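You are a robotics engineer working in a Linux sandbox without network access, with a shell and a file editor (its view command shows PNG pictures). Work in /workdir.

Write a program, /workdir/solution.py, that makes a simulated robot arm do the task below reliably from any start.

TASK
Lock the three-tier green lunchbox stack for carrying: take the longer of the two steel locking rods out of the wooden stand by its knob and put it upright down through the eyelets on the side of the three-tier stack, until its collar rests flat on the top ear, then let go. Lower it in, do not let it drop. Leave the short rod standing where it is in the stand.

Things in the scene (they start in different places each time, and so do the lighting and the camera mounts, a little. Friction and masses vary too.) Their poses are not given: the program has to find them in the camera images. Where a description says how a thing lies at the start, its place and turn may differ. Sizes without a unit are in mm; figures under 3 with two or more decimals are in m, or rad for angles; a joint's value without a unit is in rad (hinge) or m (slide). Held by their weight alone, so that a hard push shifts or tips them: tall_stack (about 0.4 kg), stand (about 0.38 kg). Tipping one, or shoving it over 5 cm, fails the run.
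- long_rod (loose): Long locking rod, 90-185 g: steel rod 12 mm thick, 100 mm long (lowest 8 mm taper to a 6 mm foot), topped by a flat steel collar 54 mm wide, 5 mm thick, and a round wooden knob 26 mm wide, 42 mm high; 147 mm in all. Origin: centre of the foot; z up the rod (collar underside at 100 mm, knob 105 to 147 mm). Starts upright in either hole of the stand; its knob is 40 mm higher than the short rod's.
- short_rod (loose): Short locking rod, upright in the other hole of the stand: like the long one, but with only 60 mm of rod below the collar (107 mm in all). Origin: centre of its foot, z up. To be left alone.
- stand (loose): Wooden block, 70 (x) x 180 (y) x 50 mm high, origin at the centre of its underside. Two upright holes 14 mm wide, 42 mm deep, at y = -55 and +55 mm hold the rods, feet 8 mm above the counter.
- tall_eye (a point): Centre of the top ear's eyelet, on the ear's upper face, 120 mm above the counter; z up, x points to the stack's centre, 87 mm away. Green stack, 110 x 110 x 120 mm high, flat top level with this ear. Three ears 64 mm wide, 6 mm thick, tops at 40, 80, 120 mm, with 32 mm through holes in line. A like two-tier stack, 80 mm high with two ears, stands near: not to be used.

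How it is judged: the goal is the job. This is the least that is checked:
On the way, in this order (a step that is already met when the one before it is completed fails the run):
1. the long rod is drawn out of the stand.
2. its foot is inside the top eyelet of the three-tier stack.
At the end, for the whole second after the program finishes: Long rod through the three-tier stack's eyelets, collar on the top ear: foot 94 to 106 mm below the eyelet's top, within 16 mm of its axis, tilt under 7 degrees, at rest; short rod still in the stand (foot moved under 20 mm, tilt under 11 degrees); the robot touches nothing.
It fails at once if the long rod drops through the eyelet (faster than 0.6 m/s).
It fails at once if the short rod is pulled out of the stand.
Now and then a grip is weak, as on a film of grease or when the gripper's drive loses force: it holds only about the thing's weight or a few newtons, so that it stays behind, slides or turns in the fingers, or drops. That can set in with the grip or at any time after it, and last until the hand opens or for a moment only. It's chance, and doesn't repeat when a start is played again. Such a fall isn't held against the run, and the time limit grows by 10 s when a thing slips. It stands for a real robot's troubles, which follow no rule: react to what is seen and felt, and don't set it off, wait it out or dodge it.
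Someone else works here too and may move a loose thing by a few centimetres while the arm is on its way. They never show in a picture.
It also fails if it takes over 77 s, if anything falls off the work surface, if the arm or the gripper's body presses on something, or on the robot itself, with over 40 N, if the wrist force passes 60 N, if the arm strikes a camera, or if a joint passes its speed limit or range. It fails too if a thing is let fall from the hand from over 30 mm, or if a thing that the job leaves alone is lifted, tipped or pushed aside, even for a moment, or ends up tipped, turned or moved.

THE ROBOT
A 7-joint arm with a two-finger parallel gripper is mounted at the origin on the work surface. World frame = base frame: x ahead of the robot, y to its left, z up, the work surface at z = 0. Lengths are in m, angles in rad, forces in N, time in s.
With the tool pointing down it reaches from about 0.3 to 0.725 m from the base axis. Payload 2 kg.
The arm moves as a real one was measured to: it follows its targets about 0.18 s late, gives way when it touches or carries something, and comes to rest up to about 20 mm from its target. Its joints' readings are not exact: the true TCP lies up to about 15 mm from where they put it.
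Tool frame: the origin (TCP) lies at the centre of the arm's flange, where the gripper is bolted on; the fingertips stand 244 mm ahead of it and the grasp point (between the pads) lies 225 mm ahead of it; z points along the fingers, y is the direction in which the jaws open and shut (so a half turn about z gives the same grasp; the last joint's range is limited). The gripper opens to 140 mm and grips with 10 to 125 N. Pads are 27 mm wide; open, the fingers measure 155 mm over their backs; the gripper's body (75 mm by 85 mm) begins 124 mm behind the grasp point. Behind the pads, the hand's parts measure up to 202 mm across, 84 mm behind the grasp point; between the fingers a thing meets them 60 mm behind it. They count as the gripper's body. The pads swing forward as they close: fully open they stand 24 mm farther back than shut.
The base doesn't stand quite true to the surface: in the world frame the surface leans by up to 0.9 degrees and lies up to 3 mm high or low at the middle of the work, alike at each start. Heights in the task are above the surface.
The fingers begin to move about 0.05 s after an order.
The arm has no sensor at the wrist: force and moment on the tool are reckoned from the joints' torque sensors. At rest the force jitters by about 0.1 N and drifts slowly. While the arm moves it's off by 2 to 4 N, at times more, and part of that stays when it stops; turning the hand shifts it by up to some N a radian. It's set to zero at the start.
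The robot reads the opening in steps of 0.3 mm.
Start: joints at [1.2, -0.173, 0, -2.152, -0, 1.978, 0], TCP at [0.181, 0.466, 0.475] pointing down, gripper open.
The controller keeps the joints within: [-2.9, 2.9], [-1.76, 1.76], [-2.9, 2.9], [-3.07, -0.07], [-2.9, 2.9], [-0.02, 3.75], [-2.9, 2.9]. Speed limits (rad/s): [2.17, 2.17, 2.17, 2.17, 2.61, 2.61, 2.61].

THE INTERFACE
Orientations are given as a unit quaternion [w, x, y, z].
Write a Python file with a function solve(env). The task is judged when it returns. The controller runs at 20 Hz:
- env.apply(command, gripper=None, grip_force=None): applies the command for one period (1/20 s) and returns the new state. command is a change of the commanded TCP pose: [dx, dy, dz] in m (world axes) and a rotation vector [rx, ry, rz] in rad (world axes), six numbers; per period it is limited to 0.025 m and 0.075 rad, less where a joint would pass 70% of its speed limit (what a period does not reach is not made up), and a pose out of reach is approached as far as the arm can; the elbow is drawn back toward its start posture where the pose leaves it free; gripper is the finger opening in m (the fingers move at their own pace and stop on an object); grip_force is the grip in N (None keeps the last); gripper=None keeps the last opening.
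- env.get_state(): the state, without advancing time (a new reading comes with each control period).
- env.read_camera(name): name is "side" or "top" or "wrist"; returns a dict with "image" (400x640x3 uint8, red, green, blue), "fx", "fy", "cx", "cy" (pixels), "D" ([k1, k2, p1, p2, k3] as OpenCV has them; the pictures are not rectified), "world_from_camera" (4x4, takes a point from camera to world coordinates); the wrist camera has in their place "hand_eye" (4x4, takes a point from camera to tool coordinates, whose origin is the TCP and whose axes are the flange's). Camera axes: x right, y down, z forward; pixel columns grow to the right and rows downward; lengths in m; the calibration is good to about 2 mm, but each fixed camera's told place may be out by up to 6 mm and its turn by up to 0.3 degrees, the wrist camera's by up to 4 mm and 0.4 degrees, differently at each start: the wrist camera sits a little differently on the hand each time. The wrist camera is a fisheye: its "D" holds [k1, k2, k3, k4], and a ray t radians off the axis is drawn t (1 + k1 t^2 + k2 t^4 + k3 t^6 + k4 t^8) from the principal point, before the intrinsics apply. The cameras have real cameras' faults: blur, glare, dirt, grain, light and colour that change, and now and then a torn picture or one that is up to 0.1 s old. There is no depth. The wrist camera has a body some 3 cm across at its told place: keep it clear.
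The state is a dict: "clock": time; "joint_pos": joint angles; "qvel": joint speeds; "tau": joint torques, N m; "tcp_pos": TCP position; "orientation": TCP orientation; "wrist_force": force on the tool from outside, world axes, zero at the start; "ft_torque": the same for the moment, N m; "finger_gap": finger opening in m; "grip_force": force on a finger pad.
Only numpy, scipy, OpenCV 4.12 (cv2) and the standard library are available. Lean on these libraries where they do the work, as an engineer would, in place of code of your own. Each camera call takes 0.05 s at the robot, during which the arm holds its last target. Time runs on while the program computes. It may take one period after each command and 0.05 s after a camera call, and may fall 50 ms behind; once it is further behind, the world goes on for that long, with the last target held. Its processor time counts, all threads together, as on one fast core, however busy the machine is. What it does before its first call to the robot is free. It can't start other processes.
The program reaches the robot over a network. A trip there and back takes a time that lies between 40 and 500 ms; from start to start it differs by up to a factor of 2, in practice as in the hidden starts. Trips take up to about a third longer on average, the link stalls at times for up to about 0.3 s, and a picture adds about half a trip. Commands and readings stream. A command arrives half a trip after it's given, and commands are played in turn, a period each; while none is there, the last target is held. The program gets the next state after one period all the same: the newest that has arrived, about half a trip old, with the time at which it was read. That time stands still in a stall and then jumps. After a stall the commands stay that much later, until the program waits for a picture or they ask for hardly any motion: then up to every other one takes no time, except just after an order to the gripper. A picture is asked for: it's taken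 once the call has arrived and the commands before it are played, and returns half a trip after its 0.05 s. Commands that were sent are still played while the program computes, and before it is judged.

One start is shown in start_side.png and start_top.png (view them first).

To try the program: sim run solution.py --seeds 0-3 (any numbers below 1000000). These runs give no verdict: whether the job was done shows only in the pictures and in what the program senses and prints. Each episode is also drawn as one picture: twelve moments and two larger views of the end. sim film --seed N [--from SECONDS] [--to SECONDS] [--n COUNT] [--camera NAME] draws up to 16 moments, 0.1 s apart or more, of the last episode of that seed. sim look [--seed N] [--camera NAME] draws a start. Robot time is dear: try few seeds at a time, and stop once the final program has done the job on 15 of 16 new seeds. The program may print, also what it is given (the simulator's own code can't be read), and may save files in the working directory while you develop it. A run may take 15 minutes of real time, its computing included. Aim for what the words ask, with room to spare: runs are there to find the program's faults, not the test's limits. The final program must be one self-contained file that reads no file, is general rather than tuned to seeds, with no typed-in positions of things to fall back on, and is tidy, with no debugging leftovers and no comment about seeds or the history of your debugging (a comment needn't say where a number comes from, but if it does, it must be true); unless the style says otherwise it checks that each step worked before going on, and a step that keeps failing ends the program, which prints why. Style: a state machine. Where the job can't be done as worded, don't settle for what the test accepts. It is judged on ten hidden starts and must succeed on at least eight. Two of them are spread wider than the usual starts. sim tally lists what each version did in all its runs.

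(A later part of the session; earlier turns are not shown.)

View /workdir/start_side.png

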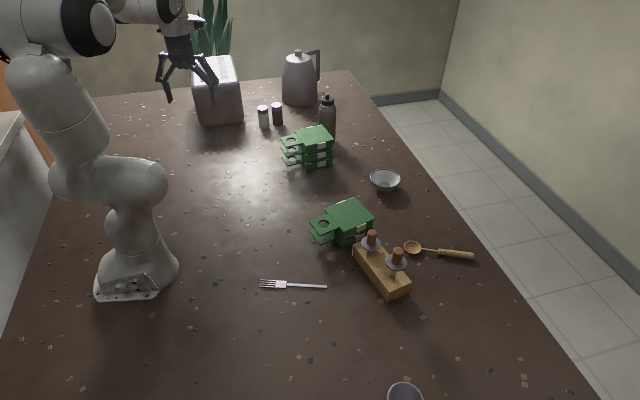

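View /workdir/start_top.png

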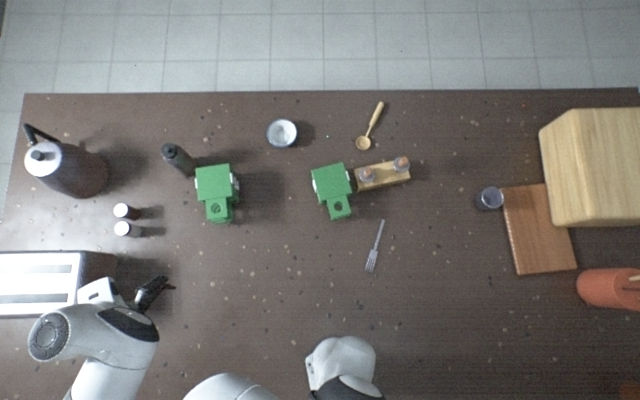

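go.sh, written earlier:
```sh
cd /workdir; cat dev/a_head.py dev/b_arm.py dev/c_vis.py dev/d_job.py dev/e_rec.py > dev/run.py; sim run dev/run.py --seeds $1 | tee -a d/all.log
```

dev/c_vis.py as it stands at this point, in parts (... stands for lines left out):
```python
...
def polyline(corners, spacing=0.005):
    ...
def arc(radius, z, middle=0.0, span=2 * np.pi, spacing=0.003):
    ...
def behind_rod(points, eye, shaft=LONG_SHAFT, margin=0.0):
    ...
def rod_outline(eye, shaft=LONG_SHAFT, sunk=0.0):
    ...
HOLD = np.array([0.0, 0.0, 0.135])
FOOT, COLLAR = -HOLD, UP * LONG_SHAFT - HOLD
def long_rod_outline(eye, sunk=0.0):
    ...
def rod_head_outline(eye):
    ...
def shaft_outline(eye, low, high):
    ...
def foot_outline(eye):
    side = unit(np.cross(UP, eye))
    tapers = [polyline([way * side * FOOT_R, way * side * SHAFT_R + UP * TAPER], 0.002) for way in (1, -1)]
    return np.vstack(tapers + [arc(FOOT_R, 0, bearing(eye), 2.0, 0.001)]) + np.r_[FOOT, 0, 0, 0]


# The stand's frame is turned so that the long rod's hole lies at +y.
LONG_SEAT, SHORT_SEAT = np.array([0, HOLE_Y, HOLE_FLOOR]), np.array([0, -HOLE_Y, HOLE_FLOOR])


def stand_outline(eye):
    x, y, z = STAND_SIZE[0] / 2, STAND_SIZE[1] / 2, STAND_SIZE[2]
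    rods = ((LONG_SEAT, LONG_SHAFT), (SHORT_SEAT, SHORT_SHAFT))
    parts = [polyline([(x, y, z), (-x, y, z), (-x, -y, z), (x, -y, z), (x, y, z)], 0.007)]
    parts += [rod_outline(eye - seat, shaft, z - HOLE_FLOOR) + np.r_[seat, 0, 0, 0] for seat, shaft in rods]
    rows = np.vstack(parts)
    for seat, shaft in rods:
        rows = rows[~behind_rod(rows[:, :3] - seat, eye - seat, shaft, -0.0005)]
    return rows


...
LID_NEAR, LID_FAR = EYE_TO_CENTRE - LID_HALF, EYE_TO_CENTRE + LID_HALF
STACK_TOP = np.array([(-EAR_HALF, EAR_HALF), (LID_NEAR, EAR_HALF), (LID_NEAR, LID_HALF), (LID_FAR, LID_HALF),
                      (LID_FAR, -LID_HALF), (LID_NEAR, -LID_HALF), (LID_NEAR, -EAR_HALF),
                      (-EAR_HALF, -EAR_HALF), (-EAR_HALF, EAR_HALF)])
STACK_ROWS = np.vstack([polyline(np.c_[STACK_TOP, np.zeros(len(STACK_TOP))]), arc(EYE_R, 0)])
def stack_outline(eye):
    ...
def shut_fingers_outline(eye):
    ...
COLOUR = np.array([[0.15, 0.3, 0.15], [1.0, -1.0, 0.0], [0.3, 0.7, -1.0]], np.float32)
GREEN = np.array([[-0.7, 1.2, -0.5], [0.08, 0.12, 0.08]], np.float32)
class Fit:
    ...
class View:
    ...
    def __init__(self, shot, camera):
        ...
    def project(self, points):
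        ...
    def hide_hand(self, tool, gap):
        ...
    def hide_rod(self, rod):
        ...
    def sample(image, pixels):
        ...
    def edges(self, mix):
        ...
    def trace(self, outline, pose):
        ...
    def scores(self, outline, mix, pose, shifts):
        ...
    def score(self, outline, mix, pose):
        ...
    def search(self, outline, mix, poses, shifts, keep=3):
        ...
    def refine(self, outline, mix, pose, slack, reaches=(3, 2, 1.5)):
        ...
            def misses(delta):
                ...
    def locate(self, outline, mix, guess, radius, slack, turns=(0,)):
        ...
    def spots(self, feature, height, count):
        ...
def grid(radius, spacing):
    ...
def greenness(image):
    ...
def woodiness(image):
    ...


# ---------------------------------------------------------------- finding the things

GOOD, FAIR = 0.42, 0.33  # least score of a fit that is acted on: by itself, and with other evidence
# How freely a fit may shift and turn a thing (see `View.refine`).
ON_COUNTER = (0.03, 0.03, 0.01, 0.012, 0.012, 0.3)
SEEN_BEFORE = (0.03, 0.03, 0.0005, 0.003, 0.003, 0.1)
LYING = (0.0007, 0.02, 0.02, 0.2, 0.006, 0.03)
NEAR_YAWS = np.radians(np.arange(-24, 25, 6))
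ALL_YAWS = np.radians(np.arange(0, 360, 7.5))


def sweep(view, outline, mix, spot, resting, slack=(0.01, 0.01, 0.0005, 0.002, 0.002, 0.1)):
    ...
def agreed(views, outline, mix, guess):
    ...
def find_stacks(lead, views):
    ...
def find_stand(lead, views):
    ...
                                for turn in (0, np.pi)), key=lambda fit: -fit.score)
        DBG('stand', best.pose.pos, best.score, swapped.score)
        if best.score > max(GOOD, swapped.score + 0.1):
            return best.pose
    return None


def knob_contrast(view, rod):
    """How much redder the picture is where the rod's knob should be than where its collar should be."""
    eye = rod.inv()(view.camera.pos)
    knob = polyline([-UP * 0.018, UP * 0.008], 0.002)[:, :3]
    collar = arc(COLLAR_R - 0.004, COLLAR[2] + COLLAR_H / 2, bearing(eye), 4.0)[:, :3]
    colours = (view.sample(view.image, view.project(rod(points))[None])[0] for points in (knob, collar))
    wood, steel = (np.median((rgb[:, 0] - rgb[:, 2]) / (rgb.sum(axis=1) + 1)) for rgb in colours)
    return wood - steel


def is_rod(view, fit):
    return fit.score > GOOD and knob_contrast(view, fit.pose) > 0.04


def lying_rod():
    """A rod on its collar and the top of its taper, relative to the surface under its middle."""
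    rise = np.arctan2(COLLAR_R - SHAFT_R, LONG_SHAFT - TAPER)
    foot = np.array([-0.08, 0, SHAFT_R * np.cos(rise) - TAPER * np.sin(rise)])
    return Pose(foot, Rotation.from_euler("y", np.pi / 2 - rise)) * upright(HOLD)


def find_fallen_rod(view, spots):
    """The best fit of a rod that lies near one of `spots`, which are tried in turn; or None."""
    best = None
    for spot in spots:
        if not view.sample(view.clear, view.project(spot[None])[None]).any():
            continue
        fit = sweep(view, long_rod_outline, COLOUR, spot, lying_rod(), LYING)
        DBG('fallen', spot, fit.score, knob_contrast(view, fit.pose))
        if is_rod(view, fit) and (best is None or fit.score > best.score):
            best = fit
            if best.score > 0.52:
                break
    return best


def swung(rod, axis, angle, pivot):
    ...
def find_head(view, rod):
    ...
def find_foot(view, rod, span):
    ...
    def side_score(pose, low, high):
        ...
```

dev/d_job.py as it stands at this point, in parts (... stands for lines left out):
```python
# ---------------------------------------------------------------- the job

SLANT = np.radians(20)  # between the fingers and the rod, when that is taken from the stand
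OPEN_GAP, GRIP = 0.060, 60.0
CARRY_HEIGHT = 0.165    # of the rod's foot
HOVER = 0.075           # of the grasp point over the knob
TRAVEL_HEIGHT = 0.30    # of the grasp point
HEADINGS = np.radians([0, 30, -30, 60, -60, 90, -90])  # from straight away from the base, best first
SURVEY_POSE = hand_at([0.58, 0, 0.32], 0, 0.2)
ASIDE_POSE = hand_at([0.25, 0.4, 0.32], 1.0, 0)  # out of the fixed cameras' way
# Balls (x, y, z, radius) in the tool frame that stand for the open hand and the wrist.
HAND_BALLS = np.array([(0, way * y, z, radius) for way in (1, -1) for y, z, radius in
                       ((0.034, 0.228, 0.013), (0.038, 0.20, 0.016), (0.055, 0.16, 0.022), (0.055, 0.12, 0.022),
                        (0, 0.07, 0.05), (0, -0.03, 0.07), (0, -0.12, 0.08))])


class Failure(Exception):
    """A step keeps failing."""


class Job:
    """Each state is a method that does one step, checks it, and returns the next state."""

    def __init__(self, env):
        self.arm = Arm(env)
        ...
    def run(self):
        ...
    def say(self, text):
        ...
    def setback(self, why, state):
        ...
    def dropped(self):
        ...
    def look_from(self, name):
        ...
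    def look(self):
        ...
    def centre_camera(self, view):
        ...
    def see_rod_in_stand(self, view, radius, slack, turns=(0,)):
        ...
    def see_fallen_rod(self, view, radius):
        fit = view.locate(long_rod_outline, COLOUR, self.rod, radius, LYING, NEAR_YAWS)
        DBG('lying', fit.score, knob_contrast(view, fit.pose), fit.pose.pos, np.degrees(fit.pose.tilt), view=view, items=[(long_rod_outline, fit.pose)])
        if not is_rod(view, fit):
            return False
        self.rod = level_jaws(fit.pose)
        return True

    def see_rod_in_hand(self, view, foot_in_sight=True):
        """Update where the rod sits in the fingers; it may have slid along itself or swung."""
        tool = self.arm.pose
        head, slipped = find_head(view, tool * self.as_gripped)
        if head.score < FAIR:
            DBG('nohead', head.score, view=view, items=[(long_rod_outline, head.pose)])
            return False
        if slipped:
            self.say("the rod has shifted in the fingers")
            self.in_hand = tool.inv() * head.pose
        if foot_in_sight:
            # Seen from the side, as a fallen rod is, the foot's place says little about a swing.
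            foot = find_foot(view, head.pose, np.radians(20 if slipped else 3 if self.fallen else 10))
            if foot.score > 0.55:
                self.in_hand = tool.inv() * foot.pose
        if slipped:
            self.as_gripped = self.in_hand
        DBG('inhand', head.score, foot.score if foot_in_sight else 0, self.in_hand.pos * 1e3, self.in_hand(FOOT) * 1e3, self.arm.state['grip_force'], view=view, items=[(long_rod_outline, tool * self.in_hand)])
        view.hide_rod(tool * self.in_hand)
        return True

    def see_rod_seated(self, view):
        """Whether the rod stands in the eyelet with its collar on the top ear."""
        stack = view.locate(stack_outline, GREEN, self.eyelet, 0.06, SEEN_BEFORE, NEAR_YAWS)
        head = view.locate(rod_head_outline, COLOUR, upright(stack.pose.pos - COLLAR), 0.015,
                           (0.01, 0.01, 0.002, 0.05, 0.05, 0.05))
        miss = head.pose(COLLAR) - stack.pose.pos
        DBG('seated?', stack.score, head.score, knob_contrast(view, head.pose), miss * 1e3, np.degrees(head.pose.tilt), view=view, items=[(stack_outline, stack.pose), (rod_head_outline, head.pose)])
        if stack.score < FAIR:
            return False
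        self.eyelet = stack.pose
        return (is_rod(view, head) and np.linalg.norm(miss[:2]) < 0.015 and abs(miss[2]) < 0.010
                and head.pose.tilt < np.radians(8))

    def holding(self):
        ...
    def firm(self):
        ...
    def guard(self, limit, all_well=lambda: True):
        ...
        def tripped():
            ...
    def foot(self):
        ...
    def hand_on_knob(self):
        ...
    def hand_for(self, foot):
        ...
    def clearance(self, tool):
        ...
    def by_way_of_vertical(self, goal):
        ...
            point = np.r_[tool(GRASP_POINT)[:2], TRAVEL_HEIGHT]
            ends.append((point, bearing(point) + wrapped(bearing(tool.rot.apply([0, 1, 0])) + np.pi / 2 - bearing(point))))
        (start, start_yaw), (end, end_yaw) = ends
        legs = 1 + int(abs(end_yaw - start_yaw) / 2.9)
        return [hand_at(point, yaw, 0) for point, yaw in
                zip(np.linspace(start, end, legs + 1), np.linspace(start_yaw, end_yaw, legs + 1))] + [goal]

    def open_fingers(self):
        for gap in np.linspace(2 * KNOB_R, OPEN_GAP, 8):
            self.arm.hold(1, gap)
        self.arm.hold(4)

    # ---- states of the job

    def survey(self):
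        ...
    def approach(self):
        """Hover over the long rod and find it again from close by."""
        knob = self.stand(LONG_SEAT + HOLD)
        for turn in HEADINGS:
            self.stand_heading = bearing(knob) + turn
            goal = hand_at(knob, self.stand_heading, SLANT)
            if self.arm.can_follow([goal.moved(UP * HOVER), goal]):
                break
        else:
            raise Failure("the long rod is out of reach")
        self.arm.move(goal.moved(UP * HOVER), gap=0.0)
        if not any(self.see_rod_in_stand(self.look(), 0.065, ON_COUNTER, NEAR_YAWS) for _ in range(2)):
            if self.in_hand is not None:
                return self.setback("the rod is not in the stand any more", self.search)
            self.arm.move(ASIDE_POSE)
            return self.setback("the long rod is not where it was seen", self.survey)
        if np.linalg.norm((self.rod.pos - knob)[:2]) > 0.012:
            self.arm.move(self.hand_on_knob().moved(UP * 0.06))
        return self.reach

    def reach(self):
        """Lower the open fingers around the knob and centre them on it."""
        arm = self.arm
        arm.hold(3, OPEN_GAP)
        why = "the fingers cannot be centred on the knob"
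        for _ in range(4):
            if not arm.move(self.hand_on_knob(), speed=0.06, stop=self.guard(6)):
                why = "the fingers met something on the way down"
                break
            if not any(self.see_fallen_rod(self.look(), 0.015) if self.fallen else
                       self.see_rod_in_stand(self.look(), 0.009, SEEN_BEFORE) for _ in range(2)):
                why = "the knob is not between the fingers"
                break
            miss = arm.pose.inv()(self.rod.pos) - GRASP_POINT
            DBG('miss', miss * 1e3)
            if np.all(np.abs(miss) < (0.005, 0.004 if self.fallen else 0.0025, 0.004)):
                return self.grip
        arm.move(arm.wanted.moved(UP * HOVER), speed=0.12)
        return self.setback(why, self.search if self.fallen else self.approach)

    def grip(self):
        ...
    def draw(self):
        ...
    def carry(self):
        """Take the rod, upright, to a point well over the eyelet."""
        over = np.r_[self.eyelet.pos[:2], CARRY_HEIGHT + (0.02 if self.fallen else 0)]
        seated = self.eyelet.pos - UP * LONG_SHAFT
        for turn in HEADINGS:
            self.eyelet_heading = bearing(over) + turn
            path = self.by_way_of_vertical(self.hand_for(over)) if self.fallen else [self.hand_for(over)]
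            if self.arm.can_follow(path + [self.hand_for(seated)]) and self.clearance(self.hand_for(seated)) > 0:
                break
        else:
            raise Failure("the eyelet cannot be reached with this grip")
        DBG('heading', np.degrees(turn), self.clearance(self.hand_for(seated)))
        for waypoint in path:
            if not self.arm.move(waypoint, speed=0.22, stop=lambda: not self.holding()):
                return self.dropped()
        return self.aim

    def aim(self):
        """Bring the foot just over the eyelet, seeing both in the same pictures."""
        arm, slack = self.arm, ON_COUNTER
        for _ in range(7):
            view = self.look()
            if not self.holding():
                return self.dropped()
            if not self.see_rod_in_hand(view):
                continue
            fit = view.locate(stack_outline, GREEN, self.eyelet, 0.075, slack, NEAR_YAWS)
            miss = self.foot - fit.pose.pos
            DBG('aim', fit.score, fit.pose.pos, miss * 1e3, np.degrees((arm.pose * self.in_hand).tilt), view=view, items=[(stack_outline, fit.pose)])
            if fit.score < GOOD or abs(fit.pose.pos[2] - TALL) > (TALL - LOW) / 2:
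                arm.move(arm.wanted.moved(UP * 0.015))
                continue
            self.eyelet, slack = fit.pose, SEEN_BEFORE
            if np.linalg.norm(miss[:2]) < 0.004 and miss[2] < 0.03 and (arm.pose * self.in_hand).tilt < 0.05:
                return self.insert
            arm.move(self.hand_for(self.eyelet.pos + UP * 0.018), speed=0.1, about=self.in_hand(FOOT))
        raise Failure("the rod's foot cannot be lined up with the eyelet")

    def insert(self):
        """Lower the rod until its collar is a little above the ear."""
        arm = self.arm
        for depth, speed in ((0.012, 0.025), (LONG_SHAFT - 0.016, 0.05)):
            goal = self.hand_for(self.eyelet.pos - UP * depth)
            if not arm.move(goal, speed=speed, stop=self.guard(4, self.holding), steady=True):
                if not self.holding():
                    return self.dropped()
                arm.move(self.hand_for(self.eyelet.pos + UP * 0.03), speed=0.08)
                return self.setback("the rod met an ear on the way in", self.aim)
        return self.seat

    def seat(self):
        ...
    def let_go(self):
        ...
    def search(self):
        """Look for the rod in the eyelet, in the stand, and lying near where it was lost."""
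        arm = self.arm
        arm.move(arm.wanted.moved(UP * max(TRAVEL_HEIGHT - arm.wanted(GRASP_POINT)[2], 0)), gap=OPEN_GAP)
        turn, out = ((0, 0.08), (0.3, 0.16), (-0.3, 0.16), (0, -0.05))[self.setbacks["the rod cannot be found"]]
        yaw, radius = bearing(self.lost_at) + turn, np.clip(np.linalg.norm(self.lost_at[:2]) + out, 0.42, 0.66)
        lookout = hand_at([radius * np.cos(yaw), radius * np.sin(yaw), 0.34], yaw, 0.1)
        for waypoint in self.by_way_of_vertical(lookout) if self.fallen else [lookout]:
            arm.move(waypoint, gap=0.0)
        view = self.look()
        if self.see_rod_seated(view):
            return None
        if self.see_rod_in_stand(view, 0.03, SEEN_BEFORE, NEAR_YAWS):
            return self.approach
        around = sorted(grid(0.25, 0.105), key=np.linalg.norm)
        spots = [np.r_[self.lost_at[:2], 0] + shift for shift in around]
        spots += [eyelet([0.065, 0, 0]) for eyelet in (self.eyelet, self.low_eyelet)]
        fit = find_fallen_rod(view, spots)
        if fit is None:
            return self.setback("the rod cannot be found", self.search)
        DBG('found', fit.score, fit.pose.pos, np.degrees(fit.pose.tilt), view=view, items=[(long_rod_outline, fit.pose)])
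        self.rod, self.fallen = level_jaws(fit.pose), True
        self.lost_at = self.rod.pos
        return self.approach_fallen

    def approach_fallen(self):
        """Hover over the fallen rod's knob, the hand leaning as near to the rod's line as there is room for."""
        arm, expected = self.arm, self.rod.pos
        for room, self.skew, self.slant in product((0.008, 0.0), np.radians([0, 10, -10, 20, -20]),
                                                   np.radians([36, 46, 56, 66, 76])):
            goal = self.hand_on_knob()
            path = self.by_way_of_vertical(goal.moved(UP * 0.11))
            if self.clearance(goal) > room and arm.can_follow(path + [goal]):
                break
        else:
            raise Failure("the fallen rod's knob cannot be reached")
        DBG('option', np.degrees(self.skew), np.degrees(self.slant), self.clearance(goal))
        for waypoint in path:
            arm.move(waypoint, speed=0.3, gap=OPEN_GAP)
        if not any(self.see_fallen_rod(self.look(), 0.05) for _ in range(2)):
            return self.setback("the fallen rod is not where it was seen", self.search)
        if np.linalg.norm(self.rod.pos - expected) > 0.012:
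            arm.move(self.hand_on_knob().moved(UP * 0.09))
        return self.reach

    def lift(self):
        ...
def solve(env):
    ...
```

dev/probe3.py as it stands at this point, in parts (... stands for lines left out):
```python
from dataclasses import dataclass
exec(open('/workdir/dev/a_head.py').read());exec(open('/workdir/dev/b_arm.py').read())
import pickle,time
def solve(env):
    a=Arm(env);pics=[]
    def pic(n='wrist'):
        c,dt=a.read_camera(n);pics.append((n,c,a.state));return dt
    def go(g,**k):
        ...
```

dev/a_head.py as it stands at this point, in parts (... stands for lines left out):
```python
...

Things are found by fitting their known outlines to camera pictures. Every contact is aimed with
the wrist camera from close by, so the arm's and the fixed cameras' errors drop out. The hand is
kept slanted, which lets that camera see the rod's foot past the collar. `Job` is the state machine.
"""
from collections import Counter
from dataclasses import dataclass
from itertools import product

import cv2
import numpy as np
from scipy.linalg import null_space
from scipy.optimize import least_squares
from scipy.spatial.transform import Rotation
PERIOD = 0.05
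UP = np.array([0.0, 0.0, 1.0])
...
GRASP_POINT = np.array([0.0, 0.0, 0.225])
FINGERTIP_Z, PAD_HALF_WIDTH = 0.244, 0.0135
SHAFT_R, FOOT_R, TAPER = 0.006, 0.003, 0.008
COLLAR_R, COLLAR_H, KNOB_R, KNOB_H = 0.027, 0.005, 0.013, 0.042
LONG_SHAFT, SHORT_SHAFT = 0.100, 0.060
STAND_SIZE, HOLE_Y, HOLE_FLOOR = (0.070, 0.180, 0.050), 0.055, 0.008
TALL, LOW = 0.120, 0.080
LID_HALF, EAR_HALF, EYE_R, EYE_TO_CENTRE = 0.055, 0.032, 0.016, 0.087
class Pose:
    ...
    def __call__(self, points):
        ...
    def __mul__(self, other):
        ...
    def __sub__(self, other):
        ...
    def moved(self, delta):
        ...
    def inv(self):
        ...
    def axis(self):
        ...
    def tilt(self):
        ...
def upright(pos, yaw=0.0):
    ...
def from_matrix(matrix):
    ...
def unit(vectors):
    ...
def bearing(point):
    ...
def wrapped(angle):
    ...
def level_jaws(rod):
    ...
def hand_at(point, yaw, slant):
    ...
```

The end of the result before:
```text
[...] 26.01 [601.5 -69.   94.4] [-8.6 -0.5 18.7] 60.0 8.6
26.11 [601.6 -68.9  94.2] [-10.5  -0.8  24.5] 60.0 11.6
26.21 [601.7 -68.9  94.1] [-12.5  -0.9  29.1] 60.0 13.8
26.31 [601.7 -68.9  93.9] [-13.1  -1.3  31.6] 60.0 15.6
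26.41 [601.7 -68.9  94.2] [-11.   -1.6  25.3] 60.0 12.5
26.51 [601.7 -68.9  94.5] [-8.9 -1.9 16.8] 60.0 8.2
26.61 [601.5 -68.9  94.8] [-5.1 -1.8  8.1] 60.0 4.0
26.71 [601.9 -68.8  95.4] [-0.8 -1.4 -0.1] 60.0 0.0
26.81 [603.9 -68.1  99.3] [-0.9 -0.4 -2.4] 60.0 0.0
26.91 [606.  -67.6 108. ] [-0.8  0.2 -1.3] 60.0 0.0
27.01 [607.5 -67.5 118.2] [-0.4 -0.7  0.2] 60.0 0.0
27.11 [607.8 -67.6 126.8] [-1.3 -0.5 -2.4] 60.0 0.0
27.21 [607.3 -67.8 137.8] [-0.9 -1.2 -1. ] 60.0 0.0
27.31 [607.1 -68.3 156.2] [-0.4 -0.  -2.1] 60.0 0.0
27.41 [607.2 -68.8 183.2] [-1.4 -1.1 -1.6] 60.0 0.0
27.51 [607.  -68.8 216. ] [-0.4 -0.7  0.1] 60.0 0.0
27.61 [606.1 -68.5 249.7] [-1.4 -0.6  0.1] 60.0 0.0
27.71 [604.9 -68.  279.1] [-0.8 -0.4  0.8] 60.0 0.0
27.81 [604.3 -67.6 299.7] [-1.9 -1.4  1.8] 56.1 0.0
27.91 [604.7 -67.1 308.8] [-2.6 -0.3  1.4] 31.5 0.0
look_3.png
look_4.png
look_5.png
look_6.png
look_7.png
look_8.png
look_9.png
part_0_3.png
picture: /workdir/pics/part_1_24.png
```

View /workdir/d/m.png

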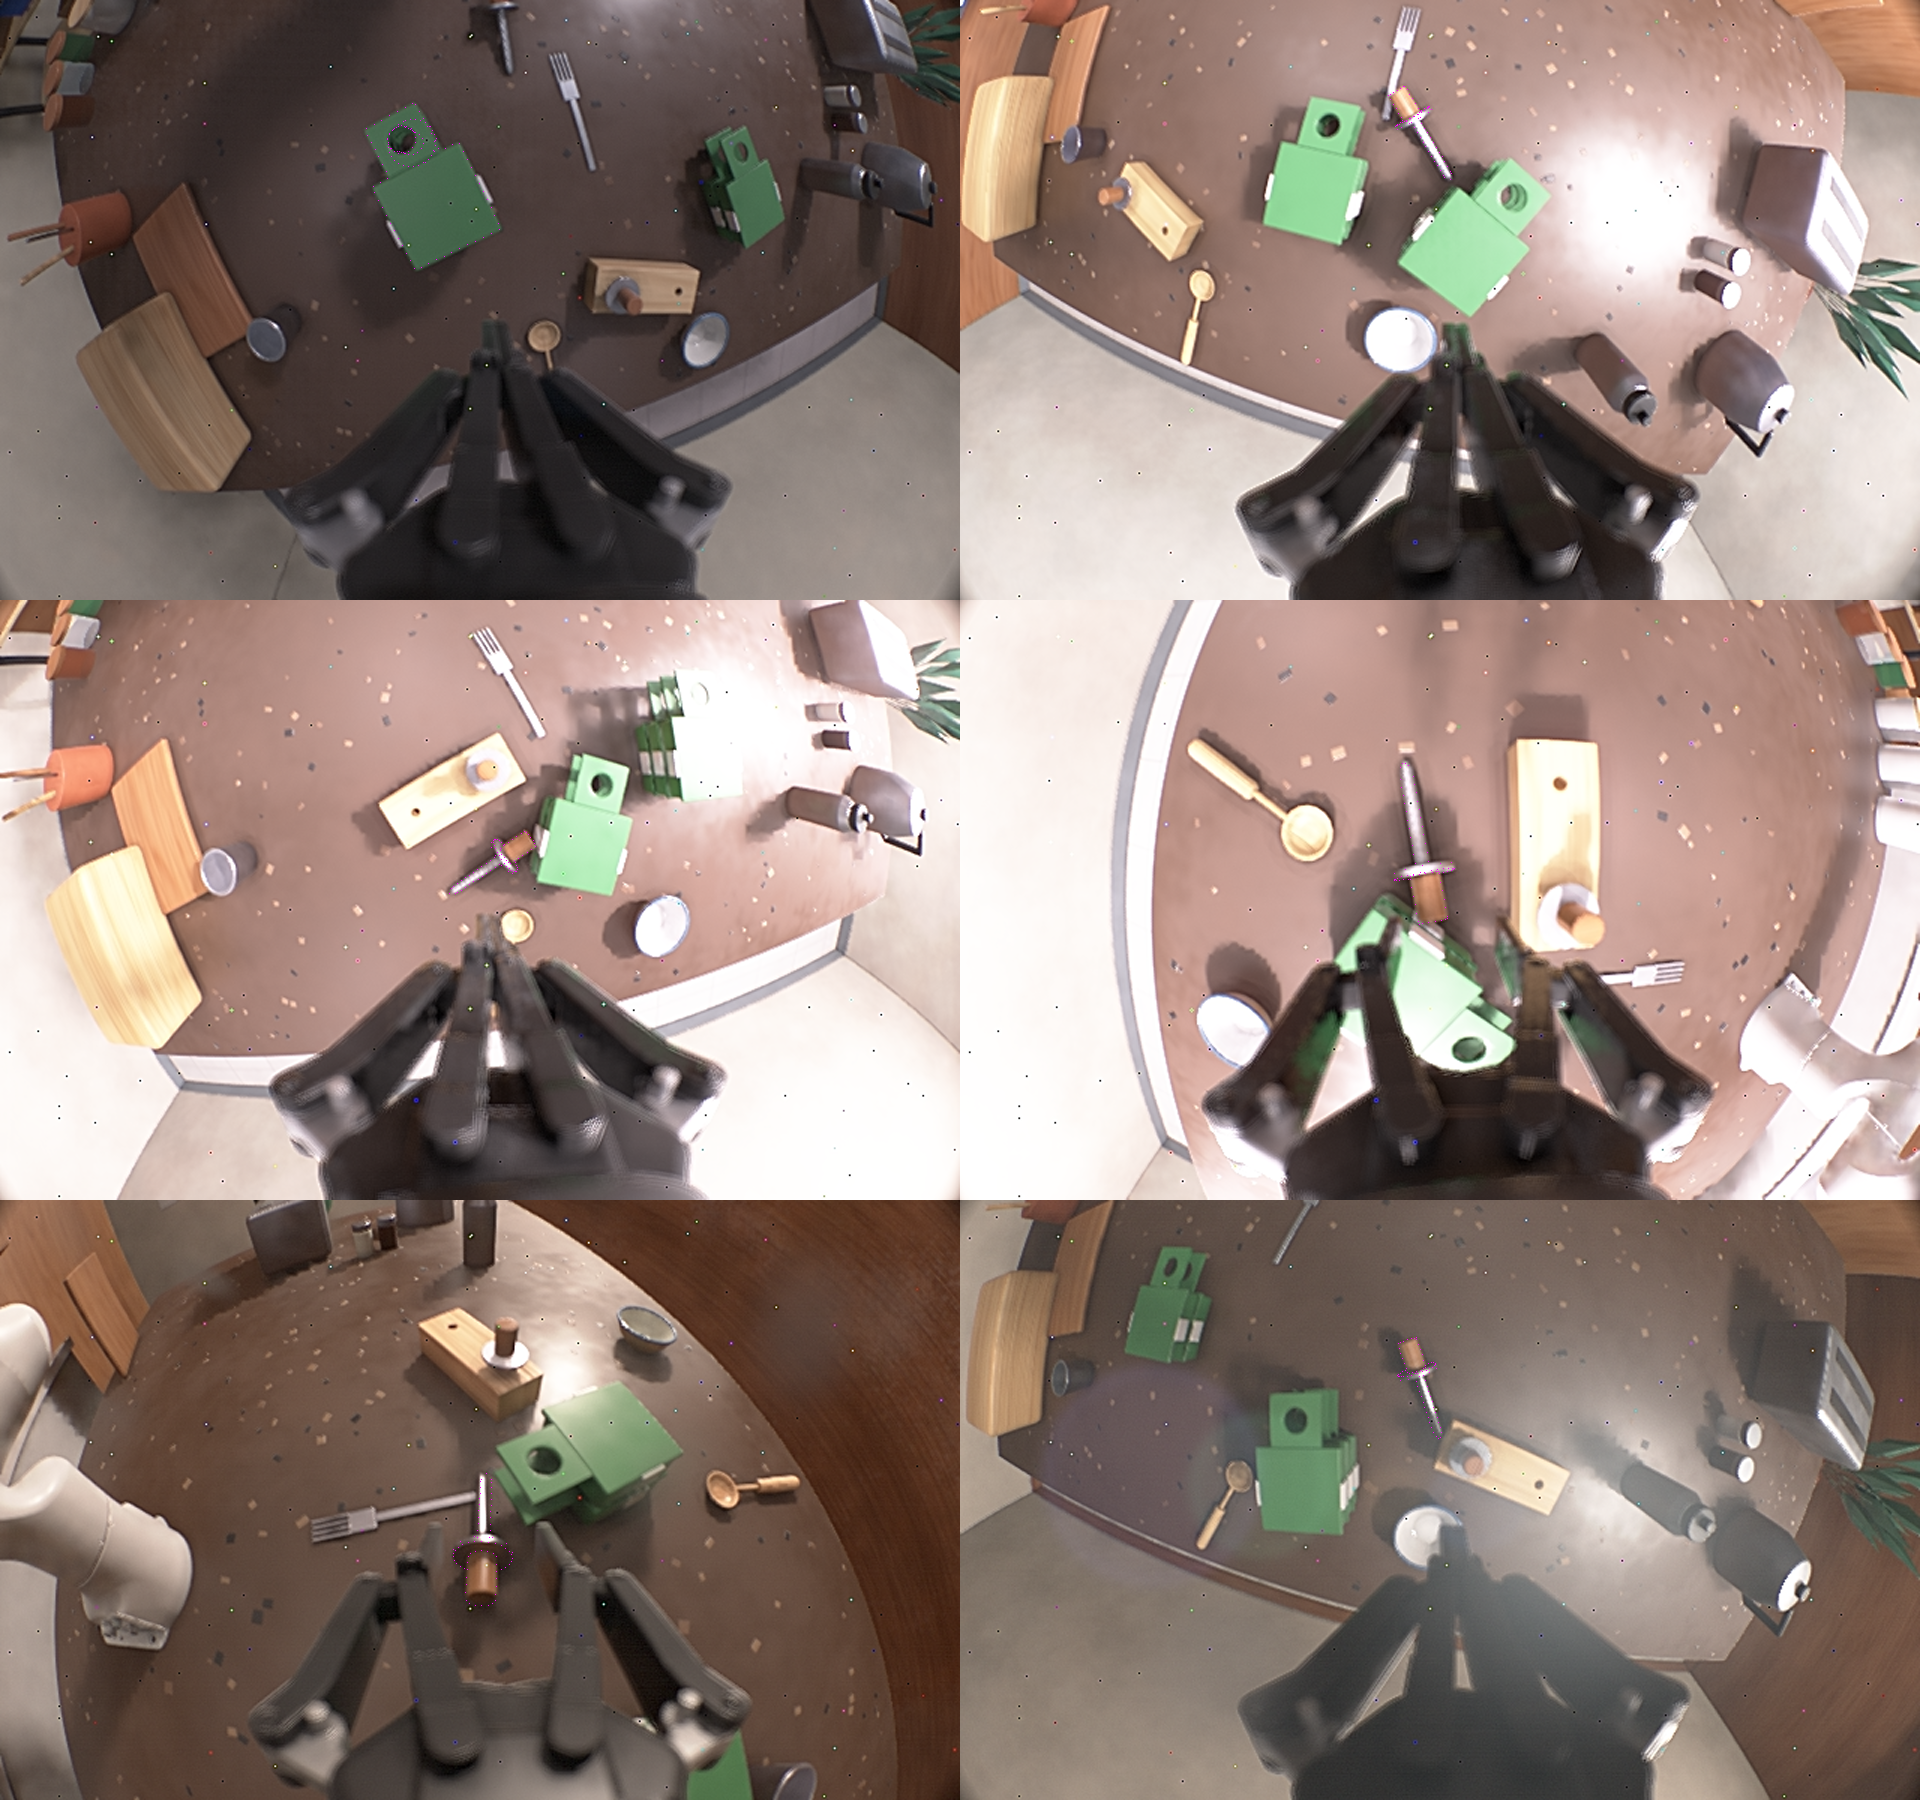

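```bash
cd /workdir; python3 - <<'E'
def sub(s,a,b):
    assert a in s,a
    return s.replace(a,b)
s=open('dev/c_vis.py').read()
a=s.index("def knob_contrast");b=s.index("def lying_rod")
s=s[:a]+'''def knob_contrast(view, rod):
    """How much redder the picture is where the rod's knob should be than where its steel should be.
    Nothing if green shows in place of the steel."""
    knob = polyline([-UP * 0.018, UP * 0.008], 0.002)
    if rod.tilt < 0.5:
        steel = arc(COLLAR_R - 0.004, COLLAR[2] + COLLAR_H / 2, bearing(rod.inv()(view.camera.pos)), 4.0)
    else:
        steel = polyline([FOOT + UP * 0.01, FOOT + UP * 0.07])
    knob, steel = (view.sample(view.image, view.project(rod(rows[:, :3]))[None])[0] for rows in (knob, steel))
    knob, steel = (np.median(rgb / (rgb.sum(axis=1, keepdims=True) + 1), axis=0) for rgb in (knob, steel))
    if steel[1] - max(steel[0], steel[2]) > 0.06:
        return 0.0
    return (knob[0] - knob[2]) - (steel[0] - steel[2])


def is_rod(view, fit):
    return fit.score > GOOD and knob_contrast(view, fit.pose) > 0.04


'''+s[b:]
s=sub(s,"if best.score > 0.52:","if fit.score + knob_contrast(view, fit.pose) > 0.6:")
s=sub(s,"SEEN_BEFORE = (0.03, 0.03, 0.0005","SEEN_BEFORE = (0.03, 0.03, 0.001")
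open('dev/c_vis.py','w').write(s)

s=open('dev/d_job.py').read()
s=sub(s,"        if not is_rod(view, fit):\n            return False\n        self.rod = level","        if fit.score < GOOD:\n            return False\n        self.rod = level")
s=sub(s,"""        return (is_rod(view, head) and np.linalg.norm(miss[:2]) < 0.015 and abs(miss[2]) < 0.010
                and head.pose.tilt < np.radians(8))
""","""        off, tilt = np.linalg.norm(miss[:2]), np.degrees(head.pose.tilt)
        if not (is_rod(view, head) and head.score > 0.5 and off < 0.015 and abs(miss[2]) < 0.010 and tilt < 7):
            return False
        self.say(f"the collar is seen {off * 1e3:.0f} mm off the eyelet's axis, "
                 f"{miss[2] * 1e3:.0f} mm over the ear, tilted {tilt:.0f} degrees")
        return True

    def see_surroundings(self, view):
        \"\"\"Update the poses of the things that the hand has to keep clear of.\"\"\"
        def refreshed(outline, mix, pose):
            fit = view.locate(outline, mix, pose, 0.045, SEEN_BEFORE, NEAR_YAWS)
            return fit.pose if fit.score > GOOD else pose

        self.eyelet = refreshed(stack_outline, GREEN, self.eyelet)
        self.low_eyelet = refreshed(stack_outline, GREEN, self.low_eyelet)
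        self.stand = refreshed(partial(stand_outline, rods=RODS[1:]), COLOUR, self.stand)
""")
a=s.index("# Balls");b=s.index("class Failure")
s=s[:a]+'''# Balls (x, y, z, radius) in the tool frame that stand for the hand, opened to NARROW_GAP, and the wrist.
HAND_BALLS = np.array([(x, way * y, z, radius) for way in (1, -1) for x, y, z, radius in (
    (0.009, 0.027, 0.237, 0.005), (-0.009, 0.027, 0.237, 0.005), (0.009, 0.027, 0.215, 0.006),
    (-0.009, 0.027, 0.215, 0.006), (0, 0.028, 0.195, 0.015), (0, 0.042, 0.17, 0.018), (0, 0.052, 0.145, 0.02),
    (0, 0.055, 0.115, 0.022), (0, 0, 0.07, 0.05), (0, 0, -0.03, 0.07), (0, 0, -0.12, 0.08))])


'''+s[b:]
s=sub(s,"OPEN_GAP, GRIP = 0.060, 60.0","OPEN_GAP, NARROW_GAP, GRIP = 0.060, 0.046, 60.0")
s=sub(s,"""    def open_fingers(self):
        for gap in np.linspace(2 * KNOB_R, OPEN_GAP, 8):""","""    def headings(self, point, setback):
        \"\"\"Yaws for the hand at `point`, best first. Each `setback` skips one, for another view.\"\"\"
        return bearing(point) + np.roll(HEADINGS, -self.setbacks[setback])

    @property
    def open_gap(self):
        return NARROW_GAP if self.fallen else OPEN_GAP

    def open_fingers(self):
        for gap in np.linspace(2 * KNOB_R, self.open_gap, 8):""")
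s=sub(s,"arm.hold(3, OPEN_GAP)","arm.hold(3, self.open_gap)")
s=sub(s,"speed=0.3, gap=OPEN_GAP","speed=0.3, gap=NARROW_GAP")
s=sub(s,"""        for turn in HEADINGS:
            self.stand_heading = bearing(knob) + turn
""","""        for self.stand_heading in self.headings(knob, ROD_UNSEEN):
""")
s=sub(s,'"the long rod is not where it was seen"',"ROD_UNSEEN")
s=sub(s,"""        for turn in HEADINGS:
            self.eyelet_heading = bearing(over) + turn
            path = self.by_way_of_vertical(self.hand_for(over)) if self.fallen else [self.hand_for(over)]
""","""        for self.eyelet_heading in self.headings(over, EYELET_UNSEEN):
            goal = self.hand_for(over)
            path = [goal] if (self.arm.wanted * self.in_hand).tilt < 0.3 else self.by_way_of_vertical(goal)
""")
s=sub(s,"np.degrees(turn), self.clear","np.degrees(self.eyelet_heading - bearing(over)), self.clear")
s=s.replace('self.setbacks["the rod cannot be found"]','self.setbacks[ROD_LOST]').replace('"the rod cannot be found"','ROD_LOST')
s=sub(s,"\n\nclass Failure",'''
ROD_UNSEEN = "the long rod is not where it was seen"
EYELET_UNSEEN = "the eyelet cannot be made out"
ROD_LOST = "the fallen rod cannot be found"


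class Failure''')
s=sub(s,"""        for _ in range(7):
            view = self.look()
            if not self.holding():
                return self.dropped()
            if not self.see_rod_in_hand(view):
                continue
""","""        for attempt in range(7):
            view = self.look()
            if not self.holding():
                return self.dropped()
            # Glare may hide the rod; a firm grip then vouches for where it was last seen.
            if not (self.see_rod_in_hand(view) or (attempt > 0 and self.firm())):
                continue
            view.hide_rod(arm.pose * self.in_hand)
""")
s=sub(s,"        view.hide_rod(tool * self.in_hand)\n","")
s=sub(s,"""                arm.move(arm.wanted.moved(UP * 0.015))
                continue
""","""                return self.setback(EYELET_UNSEEN, self.carry)
""")
s=sub(s,"((0.012, 0.025),","((0.012, 0.022),")
s=sub(s,"        around = sorted","        self.see_surroundings(view)\n        around = sorted")
s=sub(s,"product((0.008, 0.0)","product((0.010, 0.004)")
s=sub(s,"self.hand_on_knob(), speed=0.06","self.hand_on_knob(), speed=0.045")
open('dev/d_job.py','w').write(s)
s=open('dev/c_vis.py').read()
s=sub(s,"def stand_outline(eye):","def stand_outline(eye, rods=RODS):")
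s=sub(s,"    rods = ((LONG_SEAT, LONG_SHAFT), (SHORT_SEAT, SHORT_SHAFT))\n","")
s=sub(s,"np.array([0, -HOLE_Y, HOLE_FLOOR])\n","np.array([0, -HOLE_Y, HOLE_FLOOR])\nRODS = (LONG_SEAT, LONG_SHAFT), (SHORT_SEAT, SHORT_SHAFT)\n")
open('dev/c_vis.py','w').write(s)
s=open('dev/a_head.py').read()
s=sub(s,"from itertools","from functools import partial\nfrom itertools")
open('dev/a_head.py','w').write(s)
E
bash dev/godrop.sh 23-25 | grep -v "drawn\|fallen \["; bash dev/go.sh 30-35 | grep -v drawn
```

```text
seed 23: ran (66.64 s, 5.18 s of it while the program computed)
  peaks (forces smoothed over 0.04 s; joint_speed as a share of its limit): {'wrist_N': 3.97, 'joint_speed': 0.57}; upsets: ['tall_stack was moved 27 mm at 22.4 s']
  printed:
      0.0 s  survey
             stand [ 0.6491 -0.2837  0.    ] 0.684 0.323
             stacks [0.4901 0.2392 0.12  ] 0.774 0.583 0.829 0.519
      3.8 s  approach
             in_stand 0.842 0.829 0.144 [ 0.6737 -0.2326  0.1502]
      6.6 s  reach
             in_stand 0.821 0.812 0.222 [ 0.6736 -0.2317  0.1473]
             miss [ 1.5 -1.7  1. ]
      9.5 s  grip
             grip 0.023 58.616
     10.8 s  draw
     12.8 s  carry
       TEST DROP 0.81
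     15.2 s  the rod has left the fingers
     15.2 s  search
             seated? 0.859 0.465 0.0 [ -1.  -13.    1.6] 5.44
             in_stand 0.442 0.088 -0.0 [ 0.6945 -0.2493  0.1504]
             found 0.659 [0.4148 0.0727 0.034 ] 77.211
     17.2 s  approach_fallen
             option 20.0 76.0 0.006
             lying 0.685 0.041 [0.4087 0.0736 0.0334] 76.873
     23.2 s  reach
             lying 0.727 0.041 [0.4084 0.0768 0.0338] 76.821
             miss [-2.4  2.4  5.7]
             lying 0.735 0.054 [0.4087 0.077  0.0338] 77.102
             miss [-0.4703  0.3111  0.5672]
     28.1 s  grip
             grip 0.027 53.184
     29.4 s  lift
     30.7 s  carry
             heading 60.0 0.019
     37.3 s  aim
             nohead 0.285
             nohead 0.291
             aim 0.899 [0.5052 0.2581 0.1169] [ -7.2 -17.2  58.7] 0.465
             nohead 0.269
             aim 0.877 [0.507  0.2578 0.1188] [ 0.8 -1.6 16.9] 0.5
     40.8 s  insert
     44.3 s  the rod met an ear on the way in
     44.3 s  aim
             nohead 0.276
     46.2 s  the rod has shifted in the fingers
             inhand 0.418 0.603 [ -0.4   3.1 236.7] [-135.    -3.9  245.2] 56.04
             aim 0.913 [0.4961 0.2608 0.1172] [  6.8 -14.2  36.6] 10.572
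     48.1 s  the rod has shifted in the fingers
             inhand 0.451 0.823 [  1.8   3.6 241.5] [-130.8   -7.6  264.2] 56.066
             aim 0.781 [0.4929 0.2607 0.1186] [-1.9 19.1 13.8] 6.706
             inhand 0.389 0.677 [  1.9   2.7 242.2] [-130.9  -10.3  262.6] 56.046
             aim 0.843 [0.4916 0.2608 0.116 ] [-0.9 -2.9 26.2] 1.412
     49.8 s  insert
     52.7 s  the rod met an ear on the way in
     52.7 s  aim
             inhand 0.369 0.576 [  1.9   4.2 241.9] [-130.1  -14.   263.3] 56.142
             aim 0.865 [0.4931 0.2602 0.1172] [-3.7  3.8 30.7] 2.092
             inhand 0.367 0.338 [  1.9   4.2 241.9] [-130.1  -14.   263.3] 56.14
             aim 0.756 [0.4936 0.2595 0.1185] [-1.  -1.4 11. ] 0.518
     55.1 s  insert
     57.9 s  seat
             inhand 0.381 0 [  1.9   4.2 241.9] [-130.1  -14.   263.3] 56.405
             seat [  5.8   5.4 -94.9] -0.64 2.724
             seat [  8.2   6.1 -95.2] 0.776 5.413
     62.6 s  let_go
             seated? 0.572 0.576 0.193 [ 4.5 -6.4  0.1] 4.1
     65.0 s  the collar is seen 8 mm off the eyelet's axis, 0 mm over the ear, tilted 4 degrees
     65.0 s  done: the long rod rests in the three-tier stack's eyelets
    log 267026
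seed 24: ran (21.12 s, 3.2 s of it while the program computed)
  peaks (forces smoothed over 0.04 s; joint_speed as a share of its limit): {'wrist_N': 2.02, 'joint_speed': 0.59}
  printed:
      0.0 s  survey
             stand [ 0.5102 -0.1272  0.    ] 0.76 0.374
             stacks [0.4232 0.2132 0.12  ] 0.72 0.616 0.824 0.445
      4.4 s  approach
             in_stand 0.792 0.799 0.123 [ 0.5286 -0.1902  0.1405]
      7.4 s  reach
             in_stand 0.773 0.843 0.225 [ 0.5275 -0.1883  0.1409]
             miss [-1.1 -1.4  0.6]
     10.7 s  grip
             grip 0.023 58.753
     12.2 s  draw
     14.3 s  carry
       TEST DROP 0.19
     15.4 s  the rod has left the fingers
     15.4 s  search
             seated? 0.428 0.106 0.001 [ -4.9 -13.6   0.2] 3.177
             in_stand 0.581 0.338 -0.004 [ 0.529  -0.2006  0.1407]
             found 0.567 [ 0.6016 -0.0721  0.0337] 76.951
     17.7 s  approach_fallen
    Giving up: the fallen rod's knob cannot be reached.
    log 266083
seed 25: ran (48.42 s, 4.03 s of it while the program computed)
  peaks (forces smoothed over 0.04 s; joint_speed as a share of its limit): {'wrist_N': 2.77, 'joint_speed': 0.59}
  printed:
      0.0 s  survey
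             stand [0.4954 0.15   0.0001] 0.719 0.303
             stacks [ 0.3689 -0.3527  0.12  ] 0.744 0.43 0.837 0.523
      3.8 s  approach
             in_stand 0.777 0.805 0.173 [0.492  0.1976 0.1417]
      7.0 s  reach
             in_stand 0.761 0.772 0.215 [0.491  0.201  0.1414]
             miss [ 1.3 -4.6  1. ]
             in_stand 0.764 0.786 0.22 [0.4912 0.2011 0.1415]
             miss [-0.4 -0.8  1.5]
     10.7 s  grip
             grip 0.023 58.764
     12.0 s  draw
     14.1 s  carry
       TEST DROP 0.34
     15.8 s  the rod has left the fingers
     15.8 s  search
             seated? 0.812 0.194 0.0 [ 4.3 16.8 -1. ] 5.153
             in_stand 0.453 0.114 -0.007 [0.4734 0.1813 0.141 ]
             found 0.603 [ 0.3964 -0.1697  0.0352] 76.984
     17.7 s  approach_fallen
             option 0.0 36.0 0.027
             lying 0.528 0.144 [ 0.3871 -0.1612  0.0349] 77.053
     24.5 s  reach
             lying 0.525 0.091 [ 0.3876 -0.161   0.035 ] 77.01
             miss [1.5 2.1 4.4]
             lying 0.493 0.092 [ 0.3873 -0.162   0.035 ] 76.996
             miss [ 0.1  3.1 -0.1]
     28.9 s  grip
             grip 0.023 58.806
     30.2 s  lift
     31.5 s  carry
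             heading 0.0 0.015
     34.6 s  aim
             inhand 0.433 0.784 [  0.7  -0.3 225.2] [-78.6  -0.9 334.5] 58.713
             aim 0.844 [ 0.3682 -0.3601  0.1253] [ 1.1 -6.5 57.4] 0.845
     37.1 s  the rod has shifted in the fingers
             inhand 0.599 0.526 [ -1.6  -0.6 230.6] [-80.9  -0.5 339.8] 58.734
             aim 0.802 [ 0.369  -0.3582  0.1256] [ 0.4 -2.4  7.4] 0.462
     37.1 s  insert
     39.9 s  seat
             inhand 0.653 0 [ -1.6  -0.6 230.6] [-80.9  -0.5 339.8] 58.728
             seat [   2.     0.3 -100.5] 0.893 2.054
             seat [   4.    -1.8 -100.5] 2.852 4.984
     44.4 s  let_go
             seated? 0.531 0.844 0.23 [ 0.6 -6.4 -1.2] 2.468
     46.8 s  the collar is seen 6 mm off the eyelet's axis, -1 mm over the ear, tilted 2 degrees
     46.8 s  done: the long rod rests in the three-tier stack's eyelets
    log 251779
3 run
seed 30: ran (32.59 s, 2.16 s of it while the program computed)
  peaks (forces smoothed over 0.04 s; joint_speed as a share of its limit): {'wrist_N': 2.56, 'joint_speed': 0.33}
  printed:
      0.0 s  survey
             stand [0.6528 0.1132 0.    ] 0.678 0.211
             stacks [ 0.4545 -0.2647  0.12  ] 0.739 0.374 0.803 0.367
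      4.7 s  approach
             in_stand 0.696 0.671 0.213 [0.6723 0.0495 0.1421]
      8.2 s  reach
             in_stand 0.666 0.617 0.245 [0.671  0.051  0.1423]
             miss [-4.  -2.5  5.9]
             in_stand 0.613 0.594 0.226 [0.6699 0.0512 0.1428]
             miss [-1.  -0.1 -0.4]
     12.6 s  grip
             grip 0.023 58.728
     14.0 s  draw
     16.1 s  carry
             heading 0.0 0.016
     17.9 s  aim
             inhand 0.384 0.357 [ -1.6   0.1 224.6] [-48.1   0.4 351.4] 58.591
             aim 0.712 [ 0.4572 -0.2723  0.1195] [-4.1 11.5 42.7] 0.588
             inhand 0.448 0.4 [ -1.6   0.1 224.6] [-48.1   0.4 351.4] 58.588
             aim 0.729 [ 0.4571 -0.2738  0.1201] [-0.8  2.2 14.3] 0.227
     21.2 s  insert
     24.2 s  seat
             inhand 0.509 0 [ -1.6   0.1 224.6] [-48.1   0.4 351.4] 58.572
             seat [  3.6  -1.3 -95.2] 3.343 6.995
     28.1 s  let_go
             seated? 0.509 0.738 0.211 [ 5.2 -7.2  0.3] 2.186
     30.9 s  the collar is seen 9 mm off the eyelet's axis, 0 mm over the ear, tilted 2 degrees
     30.9 s  done: the long rod rests in the three-tier stack's eyelets
    log 257472
seed 31: ran (36.75 s, 2.23 s of it while the program computed)
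  peaks (forces smoothed over 0.04 s; joint_speed as a share of its limit): {'wrist_N': 1.88, 'joint_speed': 0.27}
  printed:
      0.0 s  survey
             stand [0.5031 0.3431 0.0001] 0.564 0.225
             stacks [ 0.4545 -0.2894  0.12  ] 0.715 0.349 0.811 0.475
      4.6 s  approach
             in_stand 0.764 0.768 0.168 [0.5375 0.3026 0.1396]
      8.1 s  reach
             in_stand 0.689 0.62 0.121 [0.5338 0.3014 0.1422]
             miss [-8.3 -2.7 -2.2]
             in_stand 0.712 0.641 0.126 [0.5336 0.3019 0.1419]
             miss [-2.1 -2.7  1.7]
             in_stand 0.685 0.613 0.134 [0.5334 0.302  0.1417]
             miss [1.1 0.2 0.1]
     14.7 s  grip
             grip 0.023 58.694
     16.2 s  draw
     18.3 s  carry
             heading 0.0 0.016
     21.0 s  aim
             inhand 0.519 0.844 [  0.4  -0.7 225. ] [-43.6   2.3 352.6] 58.634
             aim 0.677 [ 0.4407 -0.2951  0.1252] [13.4  4.5 37.9] 1.362
             inhand 0.56 0.501 [  0.4  -0.7 225. ] [-43.6   2.3 352.6] 58.67
             aim 0.619 [ 0.4416 -0.2946  0.1255] [-2.   1.  16.4] 0.288
     24.1 s  insert
     27.2 s  seat
             inhand 0.668 0 [  0.4  -0.7 225. ] [-43.6   2.3 352.6] 58.59
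             seat [   1.    -0.1 -100.1] 0.78 2.678
             seat [   2.9   -1.4 -100.2] 2.799 6.038
     32.3 s  let_go
             seated? 0.53 0.836 0.182 [ 4.8 -5.5 -3.5] 2.239
     35.0 s  the collar is seen 7 mm off the eyelet's axis, -4 mm over the ear, tilted 2 degrees
     35.0 s  done: the long rod rests in the three-tier stack's eyelets
    log 255941
seed 32: ran (32.7 s, 2.1 s of it while the program computed)
  peaks (forces smoothed over 0.04 s; joint_speed as a share of its limit): {'wrist_N': 2.53, 'joint_speed': 0.29}
  printed:
      0.0 s  survey
             stand [ 0.6851 -0.0042  0.    ] 0.542 0.164
             stacks [0.4631 0.3796 0.12  ] 0.685 0.61 0.637 0.496
      4.5 s  approach
             in_stand 0.787 0.788 0.2 [ 0.7084 -0.0766  0.145 ]
      8.0 s  reach
             in_stand 0.736 0.711 0.24 [ 0.7079 -0.0757  0.144 ]
             miss [-5.1 -2.   4.1]
             in_stand 0.728 0.711 0.255 [ 0.7074 -0.0757  0.1443]
             miss [-2.5  0.1  1. ]
     12.3 s  grip
             grip 0.023 58.696
     13.8 s  draw
     15.9 s  carry
             heading 0.0 0.018
     18.3 s  aim
             inhand 0.654 0.762 [ -2.1  -0.5 226. ] [-49.8   0.1 352.4] 58.613
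             aim 0.812 [0.4707 0.3632 0.1148] [-16.7  10.2  40.9] 1.065
             inhand 0.693 0.776 [ -1.7  -1.1 226.3] [-51.5   1.3 351.7] 58.575
             aim 0.783 [0.47   0.3646 0.1175] [ 3.4  1.5 16.8] 1.25
     21.3 s  insert
     24.5 s  seat
             inhand 0.644 0 [ -1.7  -1.1 226.3] [-51.5   1.3 351.7] 58.565
             seat [  1.9   1.1 -96.8] 2.85 5.628
     28.3 s  let_go
             seated? 0.57 0.831 0.171 [ 5.5  0.8 -1.8] 1.124
     31.0 s  the collar is seen 6 mm off the eyelet's axis, -2 mm over the ear, tilted 1 degrees
     31.0 s  done: the long rod rests in the three-tier stack's eyelets
    log 269680
seed 33: ran (31.32 s, 2.18 s of it while the program computed)
  peaks (forces smoothed over 0.04 s; joint_speed as a share of its limit): {'wrist_N': 2.3, 'joint_speed': 0.27}
  printed:
      0.0 s  survey
             stand [0.6082 0.3038 0.    ] 0.628 0.262
             stacks [ 0.3659 -0.2803  0.12  ] 0.796 0.411 0.843 0.477
      3.8 s  approach
             in_stand 0.795 0.776 0.2 [0.5749 0.2502 0.1369]
      6.8 s  reach
             in_stand 0.659 0.715 0.239 [0.5738 0.2527 0.1373]
             miss [-5.1 -4.4  4.1]
             in_stand 0.634 0.671 0.25 [0.5737 0.2525 0.1377]
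             miss [-0.1702 -0.3774 -0.2005]
     11.1 s  grip
             grip 0.023 58.855
     12.4 s  draw
     14.5 s  carry
             heading 0.0 0.016
     17.2 s  aim
             inhand 0.676 0.939 [ -1.8  -0.2 224.6] [-44.9   0.5 352.6] 58.678
             aim 0.832 [ 0.3597 -0.2847  0.1219] [ 6.6  6.4 40.5] 1.297
             inhand 0.681 0.608 [ -1.3  -0.4 224.8] [-46.6   1.  352. ] 58.75
             aim 0.79 [ 0.36   -0.2836  0.1224] [-2.5  0.3 15.9] 1.274
     19.6 s  insert
     22.8 s  seat
             inhand 0.717 0 [ -1.3  -0.4 224.8] [-46.6   1.  352. ] 58.604
             seat [   1.3    0.8 -100.6] -0.5 2.198
             seat [   3.3   -0.9 -100.7] 2.763 5.618
     27.2 s  let_go
             seated? 0.597 0.882 0.204 [ 2.7 -5.7 -2.5] 2.487
     29.7 s  the collar is seen 6 mm off the eyelet's axis, -3 mm over the ear, tilted 2 degrees
     29.7 s  done: the long rod rests in the three-tier stack's eyelets
    log 274781
seed 34: ran (30.42 s, 2.01 s of it while the program computed)
  peaks (forces smoothed over 0.04 s; joint_speed as a share of its limit): {'wrist_N': 2.29, 'joint_speed': 0.4}
  printed:
      0.0 s  survey
             stand [ 0.488  -0.0996  0.0001] 0.769 0.427
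             stacks [0.46   0.3553 0.12  ] 0.794 0.576 0.783 0.489
      4.0 s  approach
             in_stand 0.807 0.806 0.184 [ 0.5002 -0.1532  0.1468]
      6.8 s  reach
             in_stand 0.786 0.788 0.219 [ 0.5004 -0.1532  0.1458]
             miss [ 0.3 -0.   2.3]
      9.8 s  grip
             grip 0.023 58.716
     11.2 s  draw
     13.3 s  carry
             heading 0.0 0.018
     15.6 s  aim
             inhand 0.646 0.834 [  0.1  -1.3 227.8] [-48.5   2.5 353.6] 58.599
             aim 0.835 [0.4698 0.3545 0.1207] [-9.3 -3.1 43. ] 1.735
             inhand 0.658 0.776 [ -0.1  -1.  227.9] [-48.7   3.4 353.7] 58.575
             aim 0.807 [0.4686 0.3561 0.1204] [ 1.2 -3.4 14.1] 0.539
     18.5 s  insert
     21.5 s  seat
             inhand 0.692 0 [ -0.1  -1.  227.9] [-48.7   3.4 353.7] 58.55
             seat [   0.1    1.2 -100.3] 0.184 2.518
             seat [   1.6    2.1 -100.3] 3.088 6.016
     26.3 s  let_go
             seated? 0.619 0.859 0.186 [1.4 1.4 0.5] 1.279
     28.8 s  the collar is seen 2 mm off the eyelet's axis, 1 mm over the ear, tilted 1 degrees
     28.8 s  done: the long rod rests in the three-tier stack's eyelets
    log 254931
seed 35: ran (29.17 s, 2.16 s of it while the program computed)
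  peaks (forces smoothed over 0.04 s; joint_speed as a share of its limit): {'wrist_N': 2.06, 'joint_speed': 0.52}; upsets: ['tall_stack was moved 22 mm at 16.2 s']
  printed:
      0.0 s  survey
             stand [0.4563 0.0093 0.    ] 0.658 0.448
             stacks [ 0.5948 -0.3326  0.12  ] 0.763 0.406 0.701 0.335
      3.8 s  approach
             in_stand 0.71 0.697 0.176 [0.4694 0.0597 0.1437]
      6.5 s  reach
             in_stand 0.593 0.553 0.222 [0.4677 0.0629 0.1443]
             miss [-0.9 -3.4 -0.5]
             in_stand 0.601 0.597 0.211 [0.4685 0.0626 0.1436]
             miss [-1.8  0.5  1.3]
     10.8 s  grip
             grip 0.023 58.736
     12.1 s  draw
     14.2 s  carry
             heading 0.0 0.018
     16.1 s  aim
             inhand 0.609 0.661 [ -2.4  -0.9 226.5] [-48.1   4.3 353.5] 58.604
             aim 0.734 [ 0.5953 -0.3664  0.1204] [-0.  21.1 41. ] 3.505
             inhand 0.561 0.407 [ -2.4  -0.9 226.5] [-48.1   4.3 353.5] 58.554
             aim 0.721 [ 0.5963 -0.3662  0.12  ] [-1.8 -0.7 18.9] 0.103
     18.8 s  insert
     22.0 s  seat
             inhand 0.641 0 [ -2.4  -0.9 226.5] [-48.1   4.3 353.5] 58.624
             seat [ -3.3   4.  -95.1] 4.201 7.245
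     25.1 s  let_go
             seated? 0.47 0.781 0.209 [ 1.1 -4.1 -0.9] 2.374
     27.6 s  the collar is seen 4 mm off the eyelet's axis, -1 mm over the ear, tilted 2 degrees
     27.6 s  done: the long rod rests in the three-tier stack's eyelets
    log 270881
6 run
```

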